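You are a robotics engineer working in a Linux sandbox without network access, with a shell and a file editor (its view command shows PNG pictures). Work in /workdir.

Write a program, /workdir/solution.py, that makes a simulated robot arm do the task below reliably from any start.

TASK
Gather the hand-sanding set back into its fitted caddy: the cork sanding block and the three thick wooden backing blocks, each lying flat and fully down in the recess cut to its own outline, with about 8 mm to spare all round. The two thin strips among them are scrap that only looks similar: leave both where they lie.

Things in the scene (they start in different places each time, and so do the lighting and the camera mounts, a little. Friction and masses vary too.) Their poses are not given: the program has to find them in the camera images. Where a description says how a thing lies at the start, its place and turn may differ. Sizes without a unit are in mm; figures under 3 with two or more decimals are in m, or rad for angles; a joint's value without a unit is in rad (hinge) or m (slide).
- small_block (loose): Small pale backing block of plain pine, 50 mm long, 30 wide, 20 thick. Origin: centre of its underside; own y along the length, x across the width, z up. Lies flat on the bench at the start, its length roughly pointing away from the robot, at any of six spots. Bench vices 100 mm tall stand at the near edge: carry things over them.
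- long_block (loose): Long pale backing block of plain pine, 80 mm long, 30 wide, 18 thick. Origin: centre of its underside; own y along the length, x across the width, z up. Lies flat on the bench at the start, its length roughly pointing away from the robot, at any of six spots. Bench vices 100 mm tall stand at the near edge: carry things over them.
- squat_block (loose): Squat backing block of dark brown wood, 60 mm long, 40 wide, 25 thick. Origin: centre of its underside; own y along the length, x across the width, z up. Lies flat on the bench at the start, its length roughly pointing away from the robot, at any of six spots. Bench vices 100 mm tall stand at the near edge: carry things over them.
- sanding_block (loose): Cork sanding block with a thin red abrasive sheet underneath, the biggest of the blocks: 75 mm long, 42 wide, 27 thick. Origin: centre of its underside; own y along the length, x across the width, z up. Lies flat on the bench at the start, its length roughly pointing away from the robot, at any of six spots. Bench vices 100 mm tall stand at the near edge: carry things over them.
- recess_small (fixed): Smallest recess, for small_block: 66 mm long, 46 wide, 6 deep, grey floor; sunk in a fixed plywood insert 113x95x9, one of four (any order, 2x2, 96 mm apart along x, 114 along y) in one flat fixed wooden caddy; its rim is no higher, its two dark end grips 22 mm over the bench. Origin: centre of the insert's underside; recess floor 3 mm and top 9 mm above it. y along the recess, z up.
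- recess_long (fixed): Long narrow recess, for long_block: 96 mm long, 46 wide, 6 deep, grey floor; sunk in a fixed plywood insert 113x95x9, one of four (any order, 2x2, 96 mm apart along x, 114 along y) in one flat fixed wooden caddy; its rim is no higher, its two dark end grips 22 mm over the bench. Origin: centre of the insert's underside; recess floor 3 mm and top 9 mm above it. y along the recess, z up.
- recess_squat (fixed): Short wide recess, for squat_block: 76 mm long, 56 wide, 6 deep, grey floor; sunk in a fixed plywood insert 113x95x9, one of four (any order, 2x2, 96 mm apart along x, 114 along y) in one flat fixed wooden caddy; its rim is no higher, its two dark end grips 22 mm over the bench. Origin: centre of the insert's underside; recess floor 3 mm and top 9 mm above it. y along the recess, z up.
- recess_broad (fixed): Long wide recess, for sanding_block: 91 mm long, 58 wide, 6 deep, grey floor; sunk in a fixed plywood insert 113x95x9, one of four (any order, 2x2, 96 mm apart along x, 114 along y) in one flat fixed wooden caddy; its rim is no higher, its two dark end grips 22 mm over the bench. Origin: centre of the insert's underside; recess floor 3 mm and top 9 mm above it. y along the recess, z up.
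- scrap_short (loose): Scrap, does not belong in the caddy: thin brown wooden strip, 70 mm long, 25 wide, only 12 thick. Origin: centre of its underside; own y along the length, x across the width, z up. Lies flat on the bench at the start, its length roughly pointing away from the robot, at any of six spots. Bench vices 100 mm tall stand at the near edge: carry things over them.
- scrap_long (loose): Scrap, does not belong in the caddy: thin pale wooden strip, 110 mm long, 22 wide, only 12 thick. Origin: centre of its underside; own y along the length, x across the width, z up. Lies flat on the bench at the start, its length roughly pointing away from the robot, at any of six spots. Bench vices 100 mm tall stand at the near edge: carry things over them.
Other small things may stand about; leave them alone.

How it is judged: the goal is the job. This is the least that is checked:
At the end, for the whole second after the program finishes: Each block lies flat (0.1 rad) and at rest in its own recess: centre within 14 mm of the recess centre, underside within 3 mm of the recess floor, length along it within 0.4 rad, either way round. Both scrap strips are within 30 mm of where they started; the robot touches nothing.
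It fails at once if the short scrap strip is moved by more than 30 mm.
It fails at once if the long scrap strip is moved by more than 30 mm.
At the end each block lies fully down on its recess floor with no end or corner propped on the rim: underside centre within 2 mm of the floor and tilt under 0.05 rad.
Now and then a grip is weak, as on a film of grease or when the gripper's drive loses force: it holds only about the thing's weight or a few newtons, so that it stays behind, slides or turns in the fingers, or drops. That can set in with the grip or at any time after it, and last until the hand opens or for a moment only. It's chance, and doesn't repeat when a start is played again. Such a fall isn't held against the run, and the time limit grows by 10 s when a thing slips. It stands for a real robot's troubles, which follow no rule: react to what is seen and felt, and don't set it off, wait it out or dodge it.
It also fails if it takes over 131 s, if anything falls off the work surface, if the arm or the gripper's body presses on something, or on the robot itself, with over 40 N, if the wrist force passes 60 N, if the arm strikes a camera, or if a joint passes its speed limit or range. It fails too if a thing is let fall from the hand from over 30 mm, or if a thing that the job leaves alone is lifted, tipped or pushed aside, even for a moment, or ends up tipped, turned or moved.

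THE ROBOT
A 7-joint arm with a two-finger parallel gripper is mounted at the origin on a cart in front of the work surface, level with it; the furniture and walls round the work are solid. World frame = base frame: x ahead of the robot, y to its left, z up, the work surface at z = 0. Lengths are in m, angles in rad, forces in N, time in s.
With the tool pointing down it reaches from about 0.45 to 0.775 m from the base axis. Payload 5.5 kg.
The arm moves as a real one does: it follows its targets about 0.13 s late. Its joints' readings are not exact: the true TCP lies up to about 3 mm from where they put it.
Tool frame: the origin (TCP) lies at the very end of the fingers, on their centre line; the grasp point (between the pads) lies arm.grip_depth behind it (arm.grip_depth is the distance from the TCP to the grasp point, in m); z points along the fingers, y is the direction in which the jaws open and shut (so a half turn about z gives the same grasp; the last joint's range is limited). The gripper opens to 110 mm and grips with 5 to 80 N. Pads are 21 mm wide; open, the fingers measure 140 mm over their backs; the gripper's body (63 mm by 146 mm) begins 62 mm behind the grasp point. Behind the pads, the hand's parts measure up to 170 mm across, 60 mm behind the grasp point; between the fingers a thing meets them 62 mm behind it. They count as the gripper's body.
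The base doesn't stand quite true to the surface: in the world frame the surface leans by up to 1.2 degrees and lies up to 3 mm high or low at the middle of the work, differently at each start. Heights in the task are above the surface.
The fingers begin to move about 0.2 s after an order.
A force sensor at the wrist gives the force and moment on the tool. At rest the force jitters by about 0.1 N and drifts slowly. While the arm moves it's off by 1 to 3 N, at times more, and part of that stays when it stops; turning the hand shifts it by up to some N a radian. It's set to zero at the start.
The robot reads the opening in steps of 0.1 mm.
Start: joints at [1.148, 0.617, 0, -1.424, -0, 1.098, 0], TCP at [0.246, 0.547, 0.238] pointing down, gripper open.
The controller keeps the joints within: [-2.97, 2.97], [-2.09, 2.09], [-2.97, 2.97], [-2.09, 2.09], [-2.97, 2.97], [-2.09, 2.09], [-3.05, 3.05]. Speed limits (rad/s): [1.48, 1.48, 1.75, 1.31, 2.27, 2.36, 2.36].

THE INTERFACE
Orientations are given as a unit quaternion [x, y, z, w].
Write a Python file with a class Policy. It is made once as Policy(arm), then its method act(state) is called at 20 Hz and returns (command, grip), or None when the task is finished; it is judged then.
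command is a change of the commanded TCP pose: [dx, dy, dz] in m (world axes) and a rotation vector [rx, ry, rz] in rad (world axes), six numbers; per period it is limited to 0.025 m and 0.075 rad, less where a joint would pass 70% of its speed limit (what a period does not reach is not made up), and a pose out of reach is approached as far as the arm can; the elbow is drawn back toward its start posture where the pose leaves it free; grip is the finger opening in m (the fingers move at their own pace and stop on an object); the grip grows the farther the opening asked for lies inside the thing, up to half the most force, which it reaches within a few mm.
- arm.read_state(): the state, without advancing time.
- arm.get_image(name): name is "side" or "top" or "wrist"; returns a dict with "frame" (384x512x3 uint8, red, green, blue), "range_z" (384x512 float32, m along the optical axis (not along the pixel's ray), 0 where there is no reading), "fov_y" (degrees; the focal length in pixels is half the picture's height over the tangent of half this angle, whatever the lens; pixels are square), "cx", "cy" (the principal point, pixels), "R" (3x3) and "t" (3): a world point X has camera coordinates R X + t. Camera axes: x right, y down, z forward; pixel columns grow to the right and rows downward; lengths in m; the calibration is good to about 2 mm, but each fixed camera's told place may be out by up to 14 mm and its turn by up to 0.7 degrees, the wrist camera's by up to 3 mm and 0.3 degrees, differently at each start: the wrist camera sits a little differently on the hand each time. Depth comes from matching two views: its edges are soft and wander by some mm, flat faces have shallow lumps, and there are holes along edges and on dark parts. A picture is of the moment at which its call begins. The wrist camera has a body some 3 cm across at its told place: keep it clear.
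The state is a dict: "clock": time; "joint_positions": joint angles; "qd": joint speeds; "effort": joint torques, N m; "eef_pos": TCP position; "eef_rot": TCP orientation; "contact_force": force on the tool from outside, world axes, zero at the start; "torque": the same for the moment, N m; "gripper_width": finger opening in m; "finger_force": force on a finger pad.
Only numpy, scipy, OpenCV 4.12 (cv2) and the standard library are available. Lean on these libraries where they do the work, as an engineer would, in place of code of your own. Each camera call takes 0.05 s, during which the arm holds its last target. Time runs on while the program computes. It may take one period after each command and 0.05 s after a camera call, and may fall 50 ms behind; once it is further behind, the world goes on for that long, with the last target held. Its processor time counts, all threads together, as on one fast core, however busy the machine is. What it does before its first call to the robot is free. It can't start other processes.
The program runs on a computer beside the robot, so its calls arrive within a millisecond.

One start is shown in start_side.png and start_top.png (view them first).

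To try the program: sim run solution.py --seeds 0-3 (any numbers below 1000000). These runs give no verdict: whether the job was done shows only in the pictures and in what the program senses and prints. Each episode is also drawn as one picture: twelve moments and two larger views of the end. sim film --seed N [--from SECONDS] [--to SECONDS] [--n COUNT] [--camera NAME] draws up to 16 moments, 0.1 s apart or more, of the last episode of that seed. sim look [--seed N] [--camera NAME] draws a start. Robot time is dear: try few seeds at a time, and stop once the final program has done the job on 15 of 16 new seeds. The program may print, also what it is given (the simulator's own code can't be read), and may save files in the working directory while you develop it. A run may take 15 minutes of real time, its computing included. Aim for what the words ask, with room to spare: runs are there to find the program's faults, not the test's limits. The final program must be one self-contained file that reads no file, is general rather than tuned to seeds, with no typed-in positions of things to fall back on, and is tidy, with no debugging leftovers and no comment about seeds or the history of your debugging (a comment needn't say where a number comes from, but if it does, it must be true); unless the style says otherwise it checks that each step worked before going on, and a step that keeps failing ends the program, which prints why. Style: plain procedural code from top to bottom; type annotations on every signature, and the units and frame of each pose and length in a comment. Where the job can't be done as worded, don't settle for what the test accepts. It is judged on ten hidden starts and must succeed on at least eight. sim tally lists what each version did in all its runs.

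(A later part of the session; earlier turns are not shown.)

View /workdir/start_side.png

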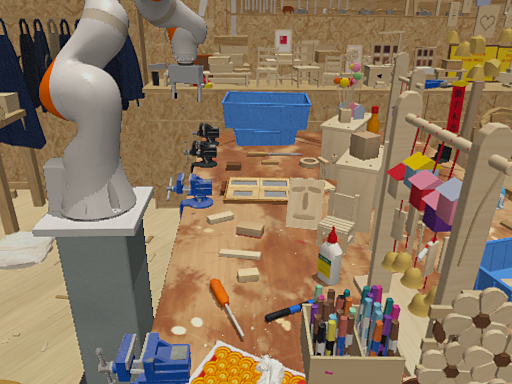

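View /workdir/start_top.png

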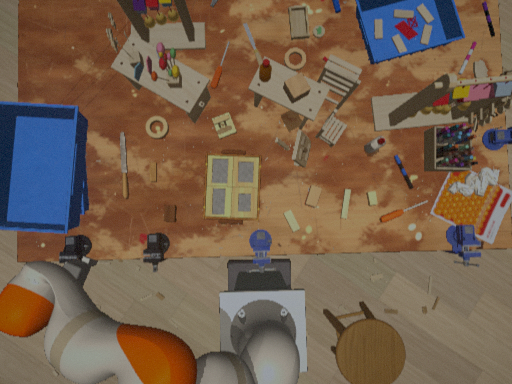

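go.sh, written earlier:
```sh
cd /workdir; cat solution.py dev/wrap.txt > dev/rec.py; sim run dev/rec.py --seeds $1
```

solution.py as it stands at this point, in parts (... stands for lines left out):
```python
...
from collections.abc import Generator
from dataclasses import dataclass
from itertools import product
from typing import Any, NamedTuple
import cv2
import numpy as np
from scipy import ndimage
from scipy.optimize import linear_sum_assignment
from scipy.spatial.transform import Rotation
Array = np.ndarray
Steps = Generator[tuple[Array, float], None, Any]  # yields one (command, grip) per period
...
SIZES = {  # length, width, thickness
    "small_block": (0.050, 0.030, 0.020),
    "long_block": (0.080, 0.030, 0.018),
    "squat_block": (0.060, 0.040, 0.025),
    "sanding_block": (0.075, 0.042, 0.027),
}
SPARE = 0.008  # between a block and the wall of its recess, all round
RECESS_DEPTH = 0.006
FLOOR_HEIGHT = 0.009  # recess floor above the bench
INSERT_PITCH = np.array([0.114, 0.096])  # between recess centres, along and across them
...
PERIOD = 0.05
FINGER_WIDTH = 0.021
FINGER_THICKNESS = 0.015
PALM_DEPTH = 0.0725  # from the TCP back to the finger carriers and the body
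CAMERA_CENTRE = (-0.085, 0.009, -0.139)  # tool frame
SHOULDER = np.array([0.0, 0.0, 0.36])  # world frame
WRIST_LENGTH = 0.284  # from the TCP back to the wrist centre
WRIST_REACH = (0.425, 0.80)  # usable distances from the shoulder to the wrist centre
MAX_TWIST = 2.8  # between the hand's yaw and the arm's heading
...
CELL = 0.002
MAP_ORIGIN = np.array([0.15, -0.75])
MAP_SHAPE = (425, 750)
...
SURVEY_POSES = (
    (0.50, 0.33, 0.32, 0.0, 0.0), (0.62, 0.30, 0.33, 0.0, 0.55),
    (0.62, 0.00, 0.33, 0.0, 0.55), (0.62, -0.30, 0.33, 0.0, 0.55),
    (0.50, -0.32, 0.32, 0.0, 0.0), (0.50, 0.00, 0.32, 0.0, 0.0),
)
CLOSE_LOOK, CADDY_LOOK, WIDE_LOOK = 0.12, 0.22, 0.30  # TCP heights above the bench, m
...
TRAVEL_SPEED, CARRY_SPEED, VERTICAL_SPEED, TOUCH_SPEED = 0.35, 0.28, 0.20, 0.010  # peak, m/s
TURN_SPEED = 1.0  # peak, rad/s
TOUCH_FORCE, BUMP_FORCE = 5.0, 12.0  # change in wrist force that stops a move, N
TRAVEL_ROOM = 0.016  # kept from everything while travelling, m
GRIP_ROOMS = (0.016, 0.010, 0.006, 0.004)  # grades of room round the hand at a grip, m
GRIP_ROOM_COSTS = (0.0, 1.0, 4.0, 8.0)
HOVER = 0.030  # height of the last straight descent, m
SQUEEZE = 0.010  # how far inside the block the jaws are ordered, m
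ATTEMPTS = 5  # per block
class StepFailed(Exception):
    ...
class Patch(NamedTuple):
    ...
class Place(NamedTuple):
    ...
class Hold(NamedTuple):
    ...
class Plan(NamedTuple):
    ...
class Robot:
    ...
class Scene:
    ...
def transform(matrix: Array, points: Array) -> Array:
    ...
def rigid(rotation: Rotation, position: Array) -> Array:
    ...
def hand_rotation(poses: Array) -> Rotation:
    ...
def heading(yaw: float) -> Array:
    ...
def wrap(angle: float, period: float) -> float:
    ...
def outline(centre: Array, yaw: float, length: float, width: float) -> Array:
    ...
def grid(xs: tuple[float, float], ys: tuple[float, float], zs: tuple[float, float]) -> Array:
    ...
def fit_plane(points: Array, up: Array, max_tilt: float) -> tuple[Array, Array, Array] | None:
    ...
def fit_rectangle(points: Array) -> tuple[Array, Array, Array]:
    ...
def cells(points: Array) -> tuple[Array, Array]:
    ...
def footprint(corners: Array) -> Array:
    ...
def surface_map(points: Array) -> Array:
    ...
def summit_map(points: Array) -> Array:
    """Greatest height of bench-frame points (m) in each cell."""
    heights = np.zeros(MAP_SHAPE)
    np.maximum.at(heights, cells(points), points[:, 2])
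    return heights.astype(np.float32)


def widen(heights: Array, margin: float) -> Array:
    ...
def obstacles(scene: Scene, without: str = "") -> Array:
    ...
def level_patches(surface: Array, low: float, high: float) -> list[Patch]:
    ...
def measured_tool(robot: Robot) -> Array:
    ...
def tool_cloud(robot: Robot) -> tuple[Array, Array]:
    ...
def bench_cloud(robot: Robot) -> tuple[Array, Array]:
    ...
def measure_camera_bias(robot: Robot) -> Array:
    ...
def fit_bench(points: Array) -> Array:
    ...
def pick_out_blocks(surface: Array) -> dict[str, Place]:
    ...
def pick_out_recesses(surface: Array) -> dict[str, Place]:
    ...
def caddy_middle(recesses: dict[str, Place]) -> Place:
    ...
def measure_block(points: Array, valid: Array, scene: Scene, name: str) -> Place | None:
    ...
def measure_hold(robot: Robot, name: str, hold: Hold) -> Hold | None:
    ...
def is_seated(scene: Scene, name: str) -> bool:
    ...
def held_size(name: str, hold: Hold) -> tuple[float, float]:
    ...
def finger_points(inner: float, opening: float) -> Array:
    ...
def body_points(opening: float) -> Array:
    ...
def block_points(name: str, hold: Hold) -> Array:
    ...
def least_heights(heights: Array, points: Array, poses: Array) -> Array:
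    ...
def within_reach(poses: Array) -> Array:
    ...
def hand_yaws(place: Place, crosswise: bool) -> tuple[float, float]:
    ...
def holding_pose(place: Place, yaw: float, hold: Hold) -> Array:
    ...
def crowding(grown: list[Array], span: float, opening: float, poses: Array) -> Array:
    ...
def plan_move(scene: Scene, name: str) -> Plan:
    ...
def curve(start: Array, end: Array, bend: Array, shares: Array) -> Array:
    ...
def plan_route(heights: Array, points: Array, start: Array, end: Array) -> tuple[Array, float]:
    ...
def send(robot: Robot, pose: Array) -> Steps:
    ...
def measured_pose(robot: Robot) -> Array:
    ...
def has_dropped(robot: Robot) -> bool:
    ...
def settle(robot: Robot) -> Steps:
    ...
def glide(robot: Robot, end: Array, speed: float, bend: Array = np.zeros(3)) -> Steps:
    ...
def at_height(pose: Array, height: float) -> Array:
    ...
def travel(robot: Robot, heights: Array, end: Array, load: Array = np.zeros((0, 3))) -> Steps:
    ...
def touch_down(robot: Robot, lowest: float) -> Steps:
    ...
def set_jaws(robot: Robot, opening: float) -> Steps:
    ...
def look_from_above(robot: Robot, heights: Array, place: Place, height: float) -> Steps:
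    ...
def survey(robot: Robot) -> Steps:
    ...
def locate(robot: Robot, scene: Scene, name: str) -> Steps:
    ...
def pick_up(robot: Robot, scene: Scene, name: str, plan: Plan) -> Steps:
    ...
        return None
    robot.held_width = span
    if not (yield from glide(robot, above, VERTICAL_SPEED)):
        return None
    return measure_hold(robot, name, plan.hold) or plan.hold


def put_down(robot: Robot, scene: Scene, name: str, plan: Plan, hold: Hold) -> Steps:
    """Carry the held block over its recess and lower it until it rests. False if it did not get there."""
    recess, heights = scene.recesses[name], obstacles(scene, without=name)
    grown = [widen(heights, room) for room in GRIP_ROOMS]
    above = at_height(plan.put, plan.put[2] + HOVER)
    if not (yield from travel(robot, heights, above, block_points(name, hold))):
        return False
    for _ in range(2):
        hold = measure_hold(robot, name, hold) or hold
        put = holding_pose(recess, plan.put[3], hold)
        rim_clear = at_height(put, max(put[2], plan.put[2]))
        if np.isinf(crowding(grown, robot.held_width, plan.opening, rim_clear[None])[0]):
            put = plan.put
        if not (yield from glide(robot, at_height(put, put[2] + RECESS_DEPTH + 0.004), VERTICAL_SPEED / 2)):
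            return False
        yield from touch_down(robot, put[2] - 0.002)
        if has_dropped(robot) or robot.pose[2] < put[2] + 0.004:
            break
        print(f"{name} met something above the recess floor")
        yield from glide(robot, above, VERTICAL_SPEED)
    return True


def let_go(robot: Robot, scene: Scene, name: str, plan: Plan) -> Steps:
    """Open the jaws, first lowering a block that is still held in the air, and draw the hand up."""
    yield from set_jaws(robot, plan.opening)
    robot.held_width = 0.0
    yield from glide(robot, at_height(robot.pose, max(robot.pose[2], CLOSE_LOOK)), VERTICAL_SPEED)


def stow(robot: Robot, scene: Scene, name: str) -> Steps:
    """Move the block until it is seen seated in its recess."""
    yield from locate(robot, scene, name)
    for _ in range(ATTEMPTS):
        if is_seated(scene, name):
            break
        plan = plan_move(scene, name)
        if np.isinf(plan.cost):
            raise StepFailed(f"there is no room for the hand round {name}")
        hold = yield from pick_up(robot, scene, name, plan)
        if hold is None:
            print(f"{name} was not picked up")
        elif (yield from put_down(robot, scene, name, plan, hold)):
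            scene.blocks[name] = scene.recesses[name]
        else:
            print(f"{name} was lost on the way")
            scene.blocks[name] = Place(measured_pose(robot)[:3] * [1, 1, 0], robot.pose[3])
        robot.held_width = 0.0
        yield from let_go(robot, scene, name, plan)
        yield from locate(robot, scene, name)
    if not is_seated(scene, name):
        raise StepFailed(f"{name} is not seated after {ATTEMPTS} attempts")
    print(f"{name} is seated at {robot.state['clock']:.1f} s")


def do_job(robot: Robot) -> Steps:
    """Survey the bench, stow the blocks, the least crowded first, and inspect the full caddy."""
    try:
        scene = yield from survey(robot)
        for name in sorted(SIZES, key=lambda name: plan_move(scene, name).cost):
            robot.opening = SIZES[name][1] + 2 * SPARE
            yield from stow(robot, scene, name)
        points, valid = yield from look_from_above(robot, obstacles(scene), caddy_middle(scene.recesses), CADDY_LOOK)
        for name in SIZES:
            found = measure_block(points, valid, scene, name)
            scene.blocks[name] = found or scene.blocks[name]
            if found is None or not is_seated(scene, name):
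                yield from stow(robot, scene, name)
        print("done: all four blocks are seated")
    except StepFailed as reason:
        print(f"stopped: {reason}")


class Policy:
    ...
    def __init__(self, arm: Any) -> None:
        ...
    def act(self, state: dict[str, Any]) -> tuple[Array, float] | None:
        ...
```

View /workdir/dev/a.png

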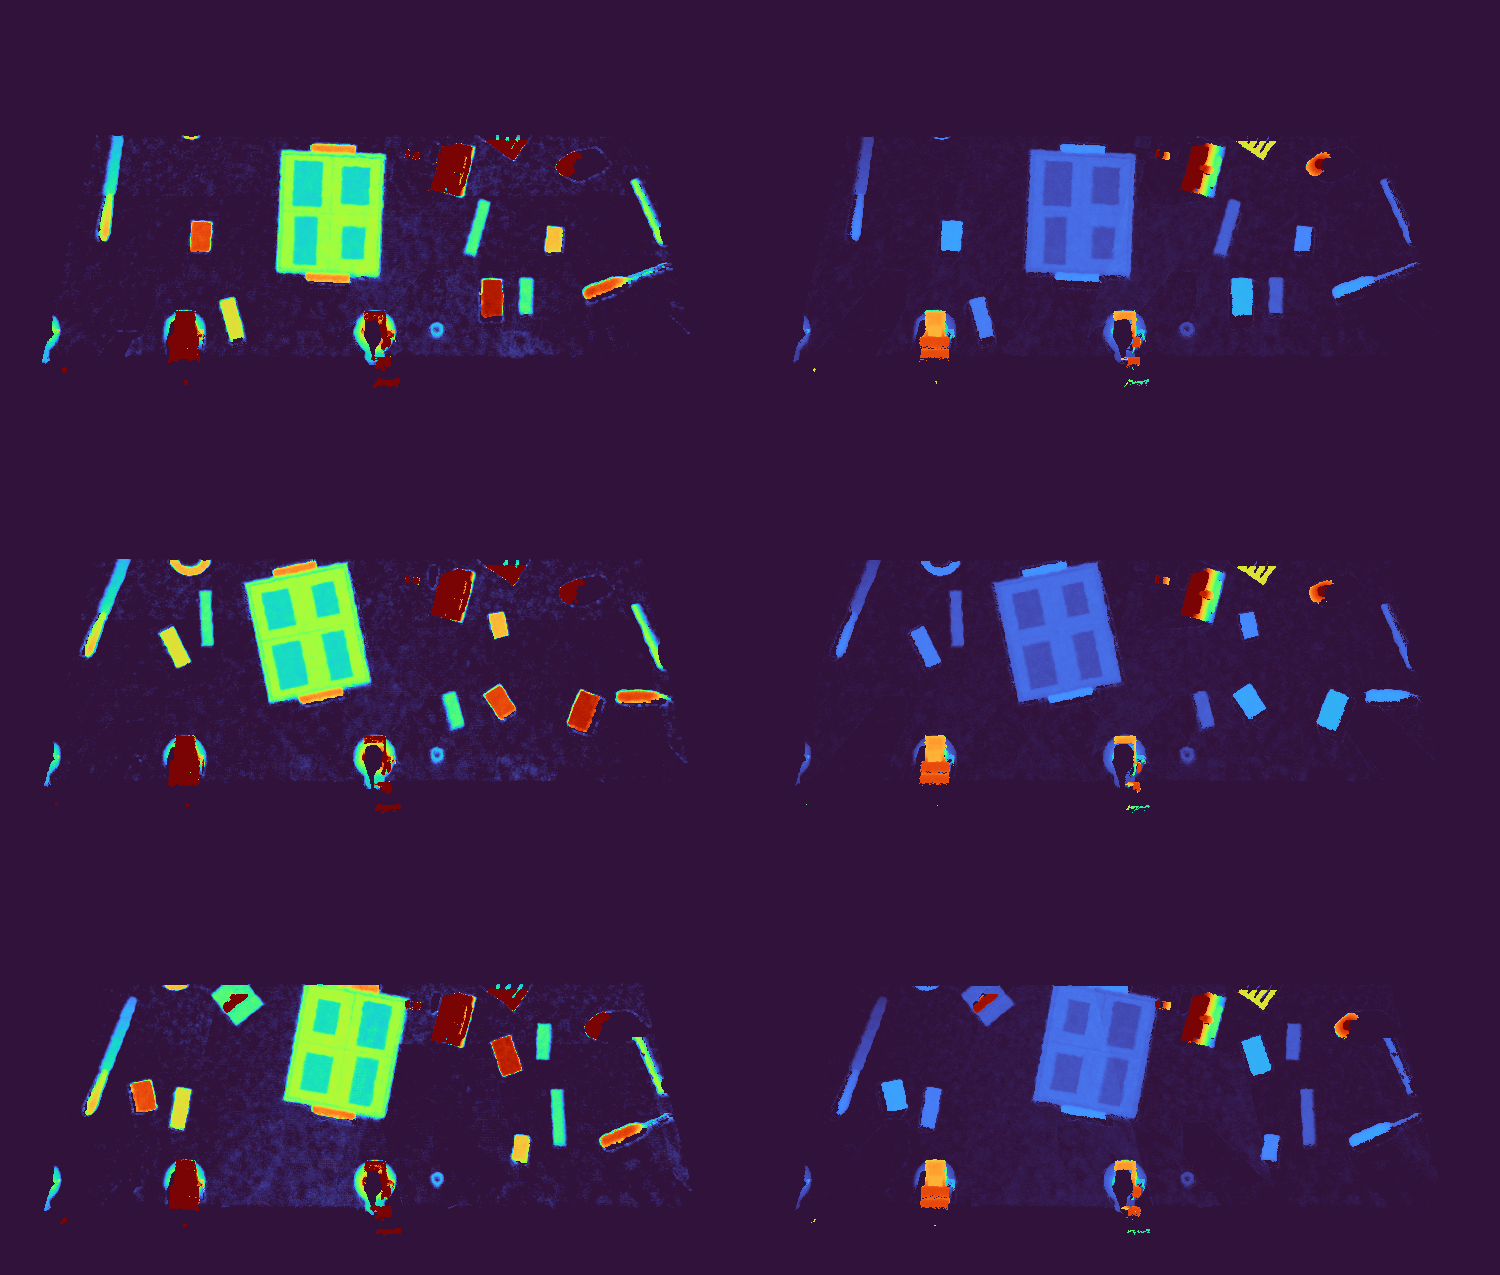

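```bash
cd /workdir; python3 - <<'E'
s=open('solution.py').read()
def rep(a,b):
    global s
    assert s.count(a)==1,a
    s=s.replace(a,b)
rep('''    """Greatest height of bench-frame points (m) in each cell."""
    heights = np.zeros(MAP_SHAPE)
    np.maximum.at(heights, cells(points), points[:, 2])
    return heights.astype(np.float32)
''','''    """Greatest height of bench-frame points (m) in each cell; what a tall thing hides counts as part of it."""
    heights = np.full(MAP_SHAPE, -1.0)
    np.maximum.at(heights, cells(points), points[:, 2])
    hidden = ndimage.binary_opening(heights == -1.0, np.ones((3, 3)))
    nearby = widen(heights.astype(np.float32), 0.02)
    return np.where(hidden & (nearby > 0.05), nearby, heights).clip(min=0.0).astype(np.float32)
''')
a=s.index('def put_down'); b=s.index('def do_job')
s=s[:a]+'''def put_down(robot: Robot, scene: Scene, name: str, plan: Plan, hold: Hold) -> Steps:
    """Carry the held block over its recess and lower it until it rests. False if it did not get there."""
    recess, heights = scene.recesses[name], obstacles(scene, without=name)
    grown = [widen(heights, room) for room in GRIP_ROOMS]
    above = at_height(plan.put, plan.put[2] + HOVER)
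    for _ in range(2):
        if not (yield from travel(robot, heights, above, block_points(name, hold))):
            return False
        hold = measure_hold(robot, name, hold) or hold
        put = holding_pose(recess, plan.put[3], hold)
        if np.isinf(crowding(grown, robot.held_width, plan.opening, at_height(put, max(put[2], plan.put[2]))[None])):
            put = plan.put
        yield from glide(robot, at_height(put, put[2] + RECESS_DEPTH + 0.003), VERTICAL_SPEED / 2)
        yield from touch_down(robot, put[2] - 0.002)
        if has_dropped(robot) or robot.pose[2] < put[2] + 0.004:
            break
        print(f"{name} met something above the recess floor")
    return True


def let_go(robot: Robot, opening: float) -> Steps:
    """Open the jaws to an opening (m) and draw the hand straight up."""
    robot.held_width = 0.0
    yield from set_jaws(robot, opening)
    yield from glide(robot, at_height(robot.pose, max(robot.pose[2], CLOSE_LOOK)), VERTICAL_SPEED)


def stow(robot: Robot, scene: Scene, name: str) -> Steps:
    """Move the block until it is seen seated in its recess."""
    yield from locate(robot, scene, name)
    for _ in range(ATTEMPTS):
        if is_seated(scene, name):
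            break
        plan = plan_move(scene, name)
        if np.isinf(plan.cost):
            raise StepFailed(f"there is no room for the hand round {name}")
        hold = yield from pick_up(robot, scene, name, plan)
        if hold is None:
            print(f"{name} was not picked up")
        elif (yield from put_down(robot, scene, name, plan, hold)):
            scene.blocks[name] = scene.recesses[name]
            robot.held_width = 0.0
        else:
            print(f"{name} did not get to its recess")
            scene.blocks[name] = Place(robot.pose[:3] * [1, 1, 0], robot.pose[3] + hold.crosswise * np.pi / 2)
        if robot.held_width and not has_dropped(robot):
            yield from touch_down(robot, plan.hold.height)
        yield from let_go(robot, plan.opening)
        yield from locate(robot, scene, name)
    if not is_seated(scene, name):
        raise StepFailed(f"{name} is not seated after {ATTEMPTS} attempts")
    print(f"{name} is seated at {robot.state['clock']:.1f} s")


'''+s[b:]
open('solution.py','w').write(s)
E
bash dev/go.sh 3
```

```text
seed 3: ran (84.37 s, 0.52 s of it while the program computed)
  peaks (forces smoothed over 0.04 s; joint_speed as a share of its limit): {'wrist_N': 41.37, 'joint_speed': 0.67}
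  printed:
        14.5 plan_move ('small_block', 0.0, (False, array([0.   , 0.008, 0.   ])), 0.046, array([ 0.521 , -0.358 ,  0.008 , -0.1207,  0.    ]), array([ 0.5134,  0.0422,  0.0176, -0.043 ,  0.    ]))
        14.5 plan_move ('long_block', 11.1, (True, array([-0.0072,  0.0121,  0.4   ])), 0.096, array([0.3632, 0.2787, 0.0121, 1.7958, 0.4   ]), array([ 0.5179,  0.1453,  0.0217, -1.6138,  0.4   ]))
        14.5 plan_move ('squat_block', 0.0, (False, array([0.   , 0.009, 0.   ])), 0.056, array([ 0.526 ,  0.3477,  0.009 , -0.0229,  0.    ]), array([ 0.6273,  0.0373,  0.0186, -0.043 ,  0.    ]))
        14.5 plan_move ('sanding_block', 2.5, (False, array([0.   , 0.011, 0.   ])), 0.052, array([ 0.402 , -0.235 ,  0.011 ,  0.0029,  0.    ]), array([ 0.6315,  0.1332,  0.0206, -0.043 ,  0.    ]))
        16.9 measure_block ('small_block', array([ 0.5229, -0.3581,  0.0003]), -0.09, array([ 0.0019, -0.0017]))
        16.9 plan_move ('small_block', 0.0, (False, array([0.   , 0.008, 0.   ])), 0.046, array([ 0.5229, -0.3581,  0.0083, -0.0911,  0.    ]), array([ 0.5134,  0.0422,  0.0176, -0.043 ,  0.    ]))
    small_block was not picked up
        21.2 measure_block ('small_block', array([ 0.5227, -0.3574,  0.0003]), -0.11, array([-0.0018, -0.0063]))
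        21.2 plan_move ('small_block', 0.2, (False, array([0.   , 0.008, 0.   ])), 0.046, array([ 0.5227, -0.3574,  0.0083, -0.1121,  0.    ]), array([ 0.5134,  0.0422,  0.0176, -0.043 ,  0.    ]))
        23.9 measure_hold (False, array([0.0007, 0.008 , 0.0049]))
        26.6 measure_hold (False, array([0.0009, 0.0079, 0.0041]))
        touch rel put mm -1.1 peak 49.6
        30.4 measure_block ('small_block', 'in recess mm', array([ 0.9,  0.3, -0.9]), 'yaw', 0.003, 'tilt', array([0.0003, 0.0017]))
    small_block is seated at 30.4 s
        32.0 measure_block ('squat_block', array([ 0.5285,  0.3459, -0.0003]), -0.06, array([-0.0025, -0.0033]))
        32.0 plan_move ('squat_block', 0.1, (False, array([0.   , 0.009, 0.   ])), 0.056, array([ 0.5285,  0.3459,  0.0087, -0.0647,  0.    ]), array([ 0.6273,  0.0373,  0.0186, -0.043 ,  0.    ]))
        34.7 measure_hold (False, array([0.0008, 0.009 , 0.0016]))
        36.7 measure_hold (False, array([0.0007, 0.009 , 0.0023]))
        touch rel put mm -0.3 peak 28.6
        40.3 measure_block ('squat_block', 'in recess mm', array([ 0.8,  0.3, -0.2]), 'yaw', -0.008, 'tilt', array([-0.0018, -0.0028]))
    squat_block is seated at 40.3 s
        42.1 measure_block ('sanding_block', array([ 0.4067, -0.236 ,  0.0002]), 0.01, array([ 0.0011, -0.002 ]))
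        42.1 plan_move ('sanding_block', 2.4, (False, array([0.009, 0.011, 0.   ])), 0.058, array([ 0.4157, -0.2359,  0.0112,  0.0087,  0.    ]), array([ 0.6404,  0.1328,  0.0206, -0.043 ,  0.    ]))
    sanding_block was not picked up
        46.5 measure_block ('sanding_block', array([ 0.4063, -0.2355,  0.0002]), 0.01, array([ 0.0003, -0.0026]))
        46.5 plan_move ('sanding_block', 2.4, (False, array([0.009, 0.011, 0.   ])), 0.058, array([ 0.4153, -0.2353,  0.0112,  0.0127,  0.    ]), array([ 0.6404,  0.1328,  0.0206, -0.043 ,  0.    ]))
        49.2 measure_hold (False, array([0.0111, 0.0111, 0.0055]))
        52.3 measure_hold (False, array([0.0111, 0.0111, 0.0063]))
        touch rel put mm 0.5 peak 35.2
        56.1 measure_block ('sanding_block', 'in recess mm', array([2. , 0.1, 0.6]), 'yaw', 0.003, 'tilt', array([ 0.0003, -0.0008]))
    sanding_block is seated at 56.1 s
        57.8 measure_block ('long_block', array([ 0.3647,  0.2846, -0.0014]), 0.27, array([0.0008, 0.0014]))
        57.8 plan_move ('long_block', 11.1, (True, array([-0.0072,  0.0121,  0.4   ])), 0.096, array([0.3666, 0.2777, 0.0107, 1.8367, 0.4   ]), array([ 0.5179,  0.1453,  0.0217, -1.6138,  0.4   ]))
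        64.5 measure_hold (True, array([-0.0043,  0.0131,  0.4058]))
        72.0 measure_hold (True, array([-0.0043,  0.0131,  0.4065]))
        touch rel put mm -1.1 peak 30.1
        81.1 measure_block ('long_block', 'in recess mm', array([ 0.1, -2.7, -1.1]), 'yaw', -0.001, 'tilt', array([-0.0014, -0.0048]))
    long_block is seated at 81.1 s
        83.0 measure_block ('small_block', 'in recess mm', array([ 0.4,  0.4, -0.7]), 'yaw', 0.052, 'tilt', array([0.0027, 0.0079]))
        83.0 measure_block ('long_block', 'in recess mm', array([-0.7, -2.7, -0.7]), 'yaw', 0.022, 'tilt', array([-0.0021, -0.0059]))
        83.0 measure_block ('squat_block', 'in recess mm', array([-0.5,  0.7, -0.5]), 'yaw', 0.006, 'tilt', array([ 0.0001, -0.005 ]))
        83.0 measure_block ('sanding_block', 'in recess mm', array([ 0.3, -0.7,  0.3]), 'yaw', -0.005, 'tilt', array([-0.0003, -0.0008]))
    done: all four blocks are seated
    rec 1978 bias [-0.0007  0.0005  0.    ]
seed 3 drawn, picture: /workdir/pics/film_5_3.png
1 run
```

```bash
cd /workdir/dev; cat > lg.py <<'E'
import sys,pickle,numpy as np
np.set_printoptions(precision=1, suppress=True, linewidth=200)
ims,log,scene,bias,bench=pickle.load(open(f'r_{sys.argv[1]}.pkl','rb'))
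Bi=np.linalg.inv(bench)
for a in sys.argv[2:]:
    t0,t1=map(float,a.split('-'))
    for st,pose,op in log:
        if t0<=st['clock']<=t1: print('%.2f'%st['clock'],'cmd z %.1f'%(pose[2]*1000),(Bi[:3,:3]@st['eef_pos']+Bi[:3,3])*1000,'F',st['contact_force'],'op %.1f w %.1f ff %.1f'%(op*1000,st['gripper_width']*1000,st['finger_force']))
    print()
E
python3 lg.py 1978 18.5-20.1 22.3-23.9 27.1-29.4 44.3-45.4
```

View /workdir/pics/film_5_3.png

```text
18.52 cmd z 8.3 [ 522.9 -358.1   11.3] F [ 0.7 -1.5 -0. ] op 46.0 w 46.1 ff 0.0
18.57 cmd z 8.3 [ 522.8 -358.1    9.8] F [ 0.6 -1.1 -0.4] op 46.0 w 46.1 ff 0.0
18.62 cmd z 8.3 [ 522.8 -358.1    9. ] F [ 0.4 -1.  -0.4] op 46.0 w 46.1 ff 0.0
18.67 cmd z 8.3 [ 522.9 -358.1    8.6] F [ 0.3 -1.  -0.3] op 46.0 w 46.1 ff 0.0
18.72 cmd z 8.3 [ 522.9 -358.1    8.5] F [ 0.1 -1.3 -0.1] op 20.0 w 46.1 ff 0.0
18.77 cmd z 8.3 [ 522.9 -358.1    8.4] F [ 0.1 -1.   0.1] op 20.0 w 46.1 ff 0.0
18.82 cmd z 8.3 [ 522.9 -358.1    8.4] F [ 0.2 -1.3 -0.4] op 20.0 w 46.1 ff 0.0
18.87 cmd z 8.3 [ 522.9 -358.1    8.3] F [ 0.2 -1.3  0. ] op 20.0 w 46.1 ff 0.0
18.92 cmd z 8.3 [ 522.9 -358.2    8.3] F [ 0.1 -1.2  0.1] op 20.0 w 36.9 ff 0.0
18.97 cmd z 8.3 [ 522.9 -358.1    8.4] F [ 0.2 -0.9  0.1] op 20.0 w 29.6 ff 40.0
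19.02 cmd z 8.3 [ 522.9 -358.1    8.4] F [ 0.2 -0.9  0.1] op 20.0 w 29.6 ff 40.0
19.07 cmd z 8.3 [ 522.9 -358.1    8.4] F [ 0.4 -1.1 -0.3] op 20.0 w 29.6 ff 40.0
19.12 cmd z 10.0 [ 522.9 -358.1    8.4] F [ 0.2 -1.  -0.8] op 20.0 w 29.6 ff 40.0
19.17 cmd z 14.3 [ 522.9 -358.1    8.8] F [ 0.5 -1.3 -1.7] op 20.0 w 29.9 ff 12.6
19.22 cmd z 20.1 [ 522.8 -358.    10.5] F [ 0.1 -1.3 -2.2] op 20.0 w 30.0 ff 2.2
19.27 cmd z 26.5 [ 522.7 -358.    13.9] F [-0.2 -1.1 -1.1] op 20.0 w 30.0 ff 1.0
19.32 cmd z 32.4 [ 522.8 -358.    18.6] F [ 0.7 -1.6 -1.2] op 20.0 w 29.5 ff 0.0
19.37 cmd z 36.7 [ 522.9 -358.1   24.1] F [ 0.  -1.5  0.1] op 20.0 w 23.4 ff 0.0
19.42 cmd z 36.7 [ 522.9 -358.2   29.4] F [ 0.2 -2.   1.7] op 20.0 w 21.2 ff 0.0
19.47 cmd z 36.7 [ 523.1 -358.3   33.2] F [ 0.4 -1.2  1.6] op 20.0 w 20.4 ff 0.0
19.52 cmd z 36.7 [ 523.1 -358.3   35.2] F [ 0.5 -1.6  0.8] op 20.0 w 20.2 ff 0.0
19.57 cmd z 36.7 [ 523.1 -358.2   36. ] F [ 0.2 -1.   0.3] op 20.0 w 20.1 ff 0.0
19.62 cmd z 36.7 [ 523.  -358.2   36.4] F [ 0.2 -1.2  0.1] op 20.0 w 20.1 ff 0.0
19.67 cmd z 36.7 [ 523.  -358.1   36.6] F [ 0.2 -1.2 -0.3] op 46.0 w 20.0 ff 0.0
19.72 cmd z 36.7 [ 522.9 -358.2   36.6] F [ 0.6 -1.1 -0. ] op 46.0 w 20.0 ff 0.0
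19.77 cmd z 36.7 [ 522.9 -358.2   36.7] F [ 0.4 -1.3 -0.1] op 46.0 w 20.0 ff 0.0
19.82 cmd z 36.7 [ 522.9 -358.1   36.7] F [ 0.2 -1.3 -0.3] op 46.0 w 20.0 ff 0.0
19.87 cmd z 36.7 [ 522.9 -358.1   36.7] F [ 0.2 -1.3 -0.4] op 46.0 w 29.1 ff 0.0
19.92 cmd z 36.7 [ 523.  -358.1   36.7] F [ 0.3 -1.3 -0.2] op 46.0 w 40.0 ff 0.0
19.97 cmd z 36.7 [ 522.9 -358.1   36.7] F [-0.  -1.4 -0.1] op 46.0 w 43.9 ff 0.0
20.02 cmd z 36.7 [ 522.9 -358.1   36.7] F [ 0.5 -1.1 -0.2] op 46.0 w 45.3 ff 0.0
20.07 cmd z 36.7 [ 522.9 -358.1   36.7] F [ 0.1 -1.2 -0.3] op 46.0 w 45.7 ff 0.0

22.32 cmd z 32.4 [ 522.7 -357.4   36.7] F [ 0.  -1.2  0.6] op 46.0 w 46.1 ff 0.0
22.37 cmd z 29.6 [ 522.8 -357.4   35.2] F [ 0.  -0.8  0.3] op 46.0 w 46.1 ff 0.0
22.42 cmd z 26.5 [ 522.7 -357.4   33. ] F [ 0.  -1.4  0.7] op 46.0 w 46.1 ff 0.0
22.47 cmd z 23.3 [ 522.8 -357.4   30.5] F [-0.2 -1.2  0.9] op 46.0 w 46.1 ff 0.0
22.52 cmd z 20.1 [ 522.7 -357.4   27.7] F [ 0.3 -1.4  0.4] op 46.0 w 46.1 ff 0.0
22.57 cmd z 17.1 [ 522.7 -357.4   24.6] F [ 0.  -1.2  0.5] op 46.0 w 46.1 ff 0.0
22.62 cmd z 14.3 [ 522.7 -357.4   21.5] F [ 0.5 -1.2  0.3] op 46.0 w 46.1 ff 0.0
22.67 cmd z 11.9 [ 522.7 -357.4   18.5] F [ 0.3 -1.3  0.4] op 46.0 w 46.1 ff 0.0
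22.72 cmd z 10.0 [ 522.7 -357.4   15.7] F [ 0.6 -1.3  0.1] op 46.0 w 46.1 ff 0.0
22.77 cmd z 8.8 [ 522.7 -357.4   13.3] F [ 0.6 -0.9 -0.8] op 46.0 w 46.1 ff 0.0
22.82 cmd z 8.3 [ 522.6 -357.3   11.3] F [ 0.2 -1.6 -0.6] op 46.0 w 46.1 ff 0.0
22.87 cmd z 8.3 [ 522.6 -357.3    9.8] F [ 0.1 -1.1 -1.1] op 46.0 w 46.1 ff 0.0
22.92 cmd z 8.3 [ 522.6 -357.3    9. ] F [ 0.2 -1.1 -0.3] op 46.0 w 46.1 ff 0.0
22.97 cmd z 8.3 [ 522.6 -357.4    8.6] F [ 0.4 -1.4 -0.1] op 46.0 w 46.1 ff 0.0
23.02 cmd z 8.3 [ 522.6 -357.4    8.5] F [ 0.6 -1.4 -0.2] op 20.0 w 46.1 ff 0.0
23.07 cmd z 8.3 [ 522.7 -357.4    8.4] F [ 0.4 -1.1 -0.1] op 20.0 w 46.1 ff 0.0
23.12 cmd z 8.3 [ 522.7 -357.4    8.4] F [ 0.6 -1.1 -0.5] op 20.0 w 46.1 ff 0.0
23.17 cmd z 8.3 [ 522.7 -357.4    8.4] F [ 0.4 -1.1 -0.3] op 20.0 w 46.1 ff 0.0
23.22 cmd z 8.3 [ 522.7 -357.4    8.3] F [ 0.4 -1.3 -0.1] op 20.0 w 36.9 ff 0.0
23.27 cmd z 8.3 [ 522.7 -357.4    8.3] F [ 0.3 -1.3  0.1] op 20.0 w 29.6 ff 40.0
23.32 cmd z 8.3 [ 522.6 -357.4    8.3] F [ 0.4 -1.3  0.2] op 20.0 w 29.6 ff 40.0
23.37 cmd z 8.3 [ 522.7 -357.4    8.3] F [ 0.4 -1.3  0.3] op 20.0 w 29.6 ff 40.0
23.42 cmd z 10.0 [ 522.7 -357.4    8.4] F [ 0.4 -1.4 -0.6] op 20.0 w 29.6 ff 40.0
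23.47 cmd z 14.3 [ 522.6 -357.4    8.8] F [ 0.3 -1.  -1.8] op 20.0 w 29.6 ff 40.0
23.52 cmd z 20.1 [ 522.5 -357.3   10.5] F [ 0.4 -1.4 -2.1] op 20.0 w 29.6 ff 40.0
23.57 cmd z 26.5 [ 522.5 -357.3   13.8] F [ 0.7 -0.7 -2. ] op 20.0 w 29.6 ff 40.0
23.62 cmd z 32.4 [ 522.6 -357.3   18.6] F [ 0.5 -1.  -0.8] op 20.0 w 29.6 ff 40.0
23.67 cmd z 36.7 [ 522.6 -357.3   24.1] F [ 0.3 -1.7 -0.3] op 20.0 w 29.6 ff 40.0
23.72 cmd z 38.3 [ 522.7 -357.4   29.4] F [ 0.1 -1.2  0.5] op 20.0 w 29.6 ff 40.0
23.77 cmd z 38.3 [ 522.8 -357.5   33.6] F [ 0.4 -1.5  1.3] op 20.0 w 29.6 ff 40.0
23.82 cmd z 38.3 [ 522.8 -357.5   36.1] F [ 0.4 -0.8  1.1] op 20.0 w 29.6 ff 40.0
23.87 cmd z 38.3 [ 522.8 -357.5   37.4] F [ 0.5 -0.9  0.6] op 20.0 w 29.6 ff 40.0

27.12 cmd z 26.6 [514.1  42.1  28.1] F [ 0.4 -1.3 -1.1] op 20.0 w 29.6 ff 40.0
27.17 cmd z 26.6 [514.2  42.1  27.3] F [ 0.2 -1.3 -0.8] op 20.0 w 29.6 ff 40.0
27.22 cmd z 26.6 [514.2  42.1  26.9] F [ 0.4 -1.5 -0.6] op 20.0 w 29.6 ff 40.0
27.27 cmd z 26.1 [514.3  42.1  26.7] F [ 0.2 -1.2 -0. ] op 20.0 w 29.6 ff 40.0
27.32 cmd z 25.6 [514.3  42.1  26.5] F [ 0.2 -1.2 -0. ] op 20.0 w 29.6 ff 40.0
27.37 cmd z 25.1 [514.3  42.2  26.1] F [ 0.5 -1.3  0. ] op 20.0 w 29.6 ff 40.0
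27.42 cmd z 24.6 [514.3  42.1  25.7] F [ 0.5 -1.2 -0.2] op 20.0 w 29.6 ff 40.0
27.47 cmd z 24.1 [514.3  42.2  25.3] F [ 0.4 -1.2 -0.5] op 20.0 w 29.6 ff 40.0
27.52 cmd z 23.6 [514.3  42.1  24.8] F [ 0.2 -1.1 -0.9] op 20.0 w 29.6 ff 40.0
27.57 cmd z 23.1 [514.3  42.2  24.3] F [ 0.3 -1.3 -0.8] op 20.0 w 29.6 ff 40.0
27.62 cmd z 22.6 [514.3  42.1  23.8] F [ 0.6 -1.5 -0.6] op 20.0 w 29.6 ff 40.0
27.67 cmd z 22.1 [514.3  42.2  23.3] F [ 0.3 -1.5 -0.2] op 20.0 w 29.6 ff 40.0
27.72 cmd z 21.6 [514.3  42.1  22.8] F [ 0.3 -1.6  0.1] op 20.0 w 29.6 ff 40.0
27.77 cmd z 21.1 [514.3  42.2  22.3] F [ 0.2 -1.5 -0.5] op 20.0 w 29.6 ff 40.0
27.82 cmd z 20.6 [514.3  42.1  21.8] F [ 0.3 -1.4  0.2] op 20.0 w 29.6 ff 40.0
27.87 cmd z 20.1 [514.3  42.2  21.3] F [ 0.2 -1.4 -0.2] op 20.0 w 29.6 ff 40.0
27.92 cmd z 19.6 [514.3  42.1  20.8] F [ 0.5 -1.2 -0.4] op 20.0 w 29.6 ff 40.0
27.97 cmd z 19.1 [514.3  42.2  20.3] F [ 0.9 -1.5 -0.2] op 20.0 w 29.6 ff 40.0
28.02 cmd z 18.6 [514.3  42.2  19.8] F [ 0.4 -1.4 -0.3] op 20.0 w 29.6 ff 40.0
28.07 cmd z 18.1 [514.3  42.1  19.3] F [ 0.3 -1.5 -0.3] op 20.0 w 29.6 ff 40.0
28.12 cmd z 17.6 [514.3  42.2  18.8] F [ 0.2 -1.5 -0.3] op 20.0 w 29.6 ff 40.0
28.17 cmd z 17.1 [514.3  42.2  18.3] F [ 0.4 -1.2 -0.4] op 20.0 w 29.6 ff 40.0
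28.22 cmd z 16.6 [514.3  42.1  17.8] F [ 0.4 -1.1 -0.2] op 20.0 w 29.6 ff 40.0
28.27 cmd z 16.1 [514.3  42.2  17.3] F [ 0.  -1.5 -0.2] op 20.0 w 29.6 ff 40.0
28.32 cmd z 15.6 [514.3  42.2  16.8] F [ 0.5 -1.2 -0.4] op 20.0 w 29.6 ff 40.0
28.37 cmd z 15.1 [514.4  42.1  16.4] F [-7.2 -1.7 32.5] op 20.0 w 29.6 ff 40.0
28.42 cmd z 16.9 [514.4  42.1  16.3] F [-11.8  -2.2  48.9] op 20.0 w 29.6 ff 40.0
28.47 cmd z 16.9 [514.4  42.1  16.5] F [-5.4 -1.6 17.8] op 20.0 w 29.6 ff 40.0
28.52 cmd z 16.9 [514.3  42.2  16.7] F [-0.3 -1.2  1.7] op 20.0 w 29.6 ff 40.0
28.57 cmd z 16.9 [514.3  42.2  16.7] F [ 0.4 -1.1 -0.5] op 20.0 w 29.6 ff 40.0
28.62 cmd z 16.9 [514.3  42.2  16.8] F [ 0.2 -1.1 -0.3] op 46.0 w 29.6 ff 40.0
28.67 cmd z 16.9 [514.3  42.1  16.9] F [ 0.2 -1.3 -0.3] op 46.0 w 29.6 ff 40.0
28.72 cmd z 16.9 [514.3  42.1  16.9] F [ 0.3 -1.2 -0.5] op 46.0 w 29.6 ff 40.0
28.77 cmd z 16.9 [514.3  42.1  16.9] F [ 0.3 -1.3 -0. ] op 46.0 w 29.6 ff 40.0
28.82 cmd z 16.9 [514.3  42.2  16.9] F [ 0.3 -1.  -0.2] op 46.0 w 37.8 ff 0.0
28.87 cmd z 16.9 [514.3  42.2  16.9] F [ 0.3 -1.1 -0.1] op 46.0 w 43.2 ff 0.0
28.92 cmd z 16.9 [514.3  42.1  16.9] F [ 0.1 -1.5 -0.4] op 46.0 w 45.0 ff 0.0
28.97 cmd z 16.9 [514.3  42.1  16.9] F [ 0.3 -1.3 -0. ] op 46.0 w 45.6 ff 0.0
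29.02 cmd z 16.9 [514.3  42.2  16.9] F [ 0.3 -1.1 -0.1] op 46.0 w 45.8 ff 0.0
29.07 cmd z 16.9 [514.3  42.1  16.9] F [ 0.3 -1.3  0.2] op 46.0 w 45.9 ff 0.0
29.12 cmd z 16.9 [514.3  42.2  16.9] F [ 0.6 -1.2 -0.2] op 46.0 w 45.9 ff 0.0
29.17 cmd z 18.1 [514.3  42.1  17. ] F [ 0.5 -1.2 -0.5] op 46.0 w 45.9 ff 0.0
29.22 cmd z 21.4 [514.3  42.1  17.3] F [ 0.4 -1.3 -1.1] op 46.0 w 45.9 ff 0.0
29.27 cmd z 26.4 [514.2  42.1  18.6] F [ 0.4 -1.3 -1.1] op 46.0 w 46.1 ff 0.0
29.32 cmd z 33.0 [514.2  42.1  21.3] F [ 0.3 -1.1 -1. ] op 46.0 w 46.1 ff 0.0
29.37 cmd z 40.8 [514.1  42.1  25.6] F [ 0.2 -1.6 -1. ] op 46.0 w 46.1 ff 0.0

44.32 cmd z 17.1 [ 415.6 -235.9   11.7] F [ 0.1 -1.1 -1.9] op 32.0 w 42.4 ff 5.3
44.37 cmd z 23.0 [ 415.6 -235.8   13.4] F [ 0.4 -0.9 -2. ] op 32.0 w 42.4 ff 2.6
44.42 cmd z 29.4 [ 415.5 -235.9   16.8] F [ 0.8 -1.2 -1.7] op 32.0 w 42.4 ff 2.4
44.47 cmd z 35.2 [ 415.6 -235.9   21.5] F [ 0.4 -0.5 -0.8] op 32.0 w 42.4 ff 2.3
44.52 cmd z 39.5 [ 415.7 -235.9   27. ] F [ 0.2 -0.5 -0.8] op 32.0 w 39.1 ff 0.0
44.57 cmd z 41.2 [ 415.8 -235.9   32.2] F [-0.2 -0.7  1.3] op 32.0 w 34.4 ff 0.0
44.62 cmd z 41.2 [ 415.9 -236.    36.4] F [ 0.5 -1.   1.7] op 32.0 w 32.8 ff 0.0
44.67 cmd z 41.2 [ 415.9 -236.    38.9] F [ 0.3 -1.3  0.9] op 32.0 w 32.3 ff 0.0
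44.72 cmd z 41.2 [ 415.8 -236.    40.2] F [ 0.3 -1.1  0.4] op 32.0 w 32.1 ff 0.0
44.77 cmd z 41.2 [ 415.8 -236.    40.7] F [ 0.4 -1.3  0.4] op 32.0 w 32.0 ff 0.0
44.82 cmd z 41.2 [ 415.8 -235.9   41. ] F [ 0.4 -0.8 -0. ] op 58.0 w 32.0 ff 0.0
44.87 cmd z 41.2 [ 415.7 -235.9   41.1] F [ 0.4 -1.3  0. ] op 58.0 w 32.0 ff 0.0
44.92 cmd z 41.2 [ 415.8 -235.9   41.1] F [ 0.4 -1.1  0. ] op 58.0 w 32.0 ff 0.0
44.97 cmd z 41.2 [ 415.7 -235.9   41.1] F [ 0.3 -1.2 -0.2] op 58.0 w 32.0 ff 0.0
45.02 cmd z 41.2 [ 415.7 -235.9   41.1] F [ 0.1 -1.1 -0. ] op 58.0 w 41.2 ff 0.0
45.07 cmd z 41.2 [ 415.7 -235.9   41.2] F [ 0.2 -1.3 -0.1] op 58.0 w 52.0 ff 0.0
45.12 cmd z 41.2 [ 415.7 -235.9   41.2] F [ 0.3 -1.2  0.1] op 58.0 w 55.9 ff 0.0
45.17 cmd z 41.2 [ 415.7 -235.9   41.2] F [ 0.2 -1.1 -0.1] op 58.0 w 57.2 ff 0.0
45.22 cmd z 41.2 [ 415.7 -235.9   41.2] F [ 0.4 -1.3 -0.2] op 58.0 w 57.8 ff 0.0
45.27 cmd z 41.2 [ 415.7 -235.9   41.2] F [ 0.3 -1.2 -0.3] op 58.0 w 57.9 ff 0.0
45.32 cmd z 41.2 [ 415.7 -235.9   41.2] F [ 0.5 -1.4 -0.1] op 58.0 w 57.9 ff 0.0
45.37 cmd z 42.7 [ 415.7 -235.9   41.2] F [ 0.4 -1.2 -0.6] op 58.0 w 58.0 ff 0.0
```

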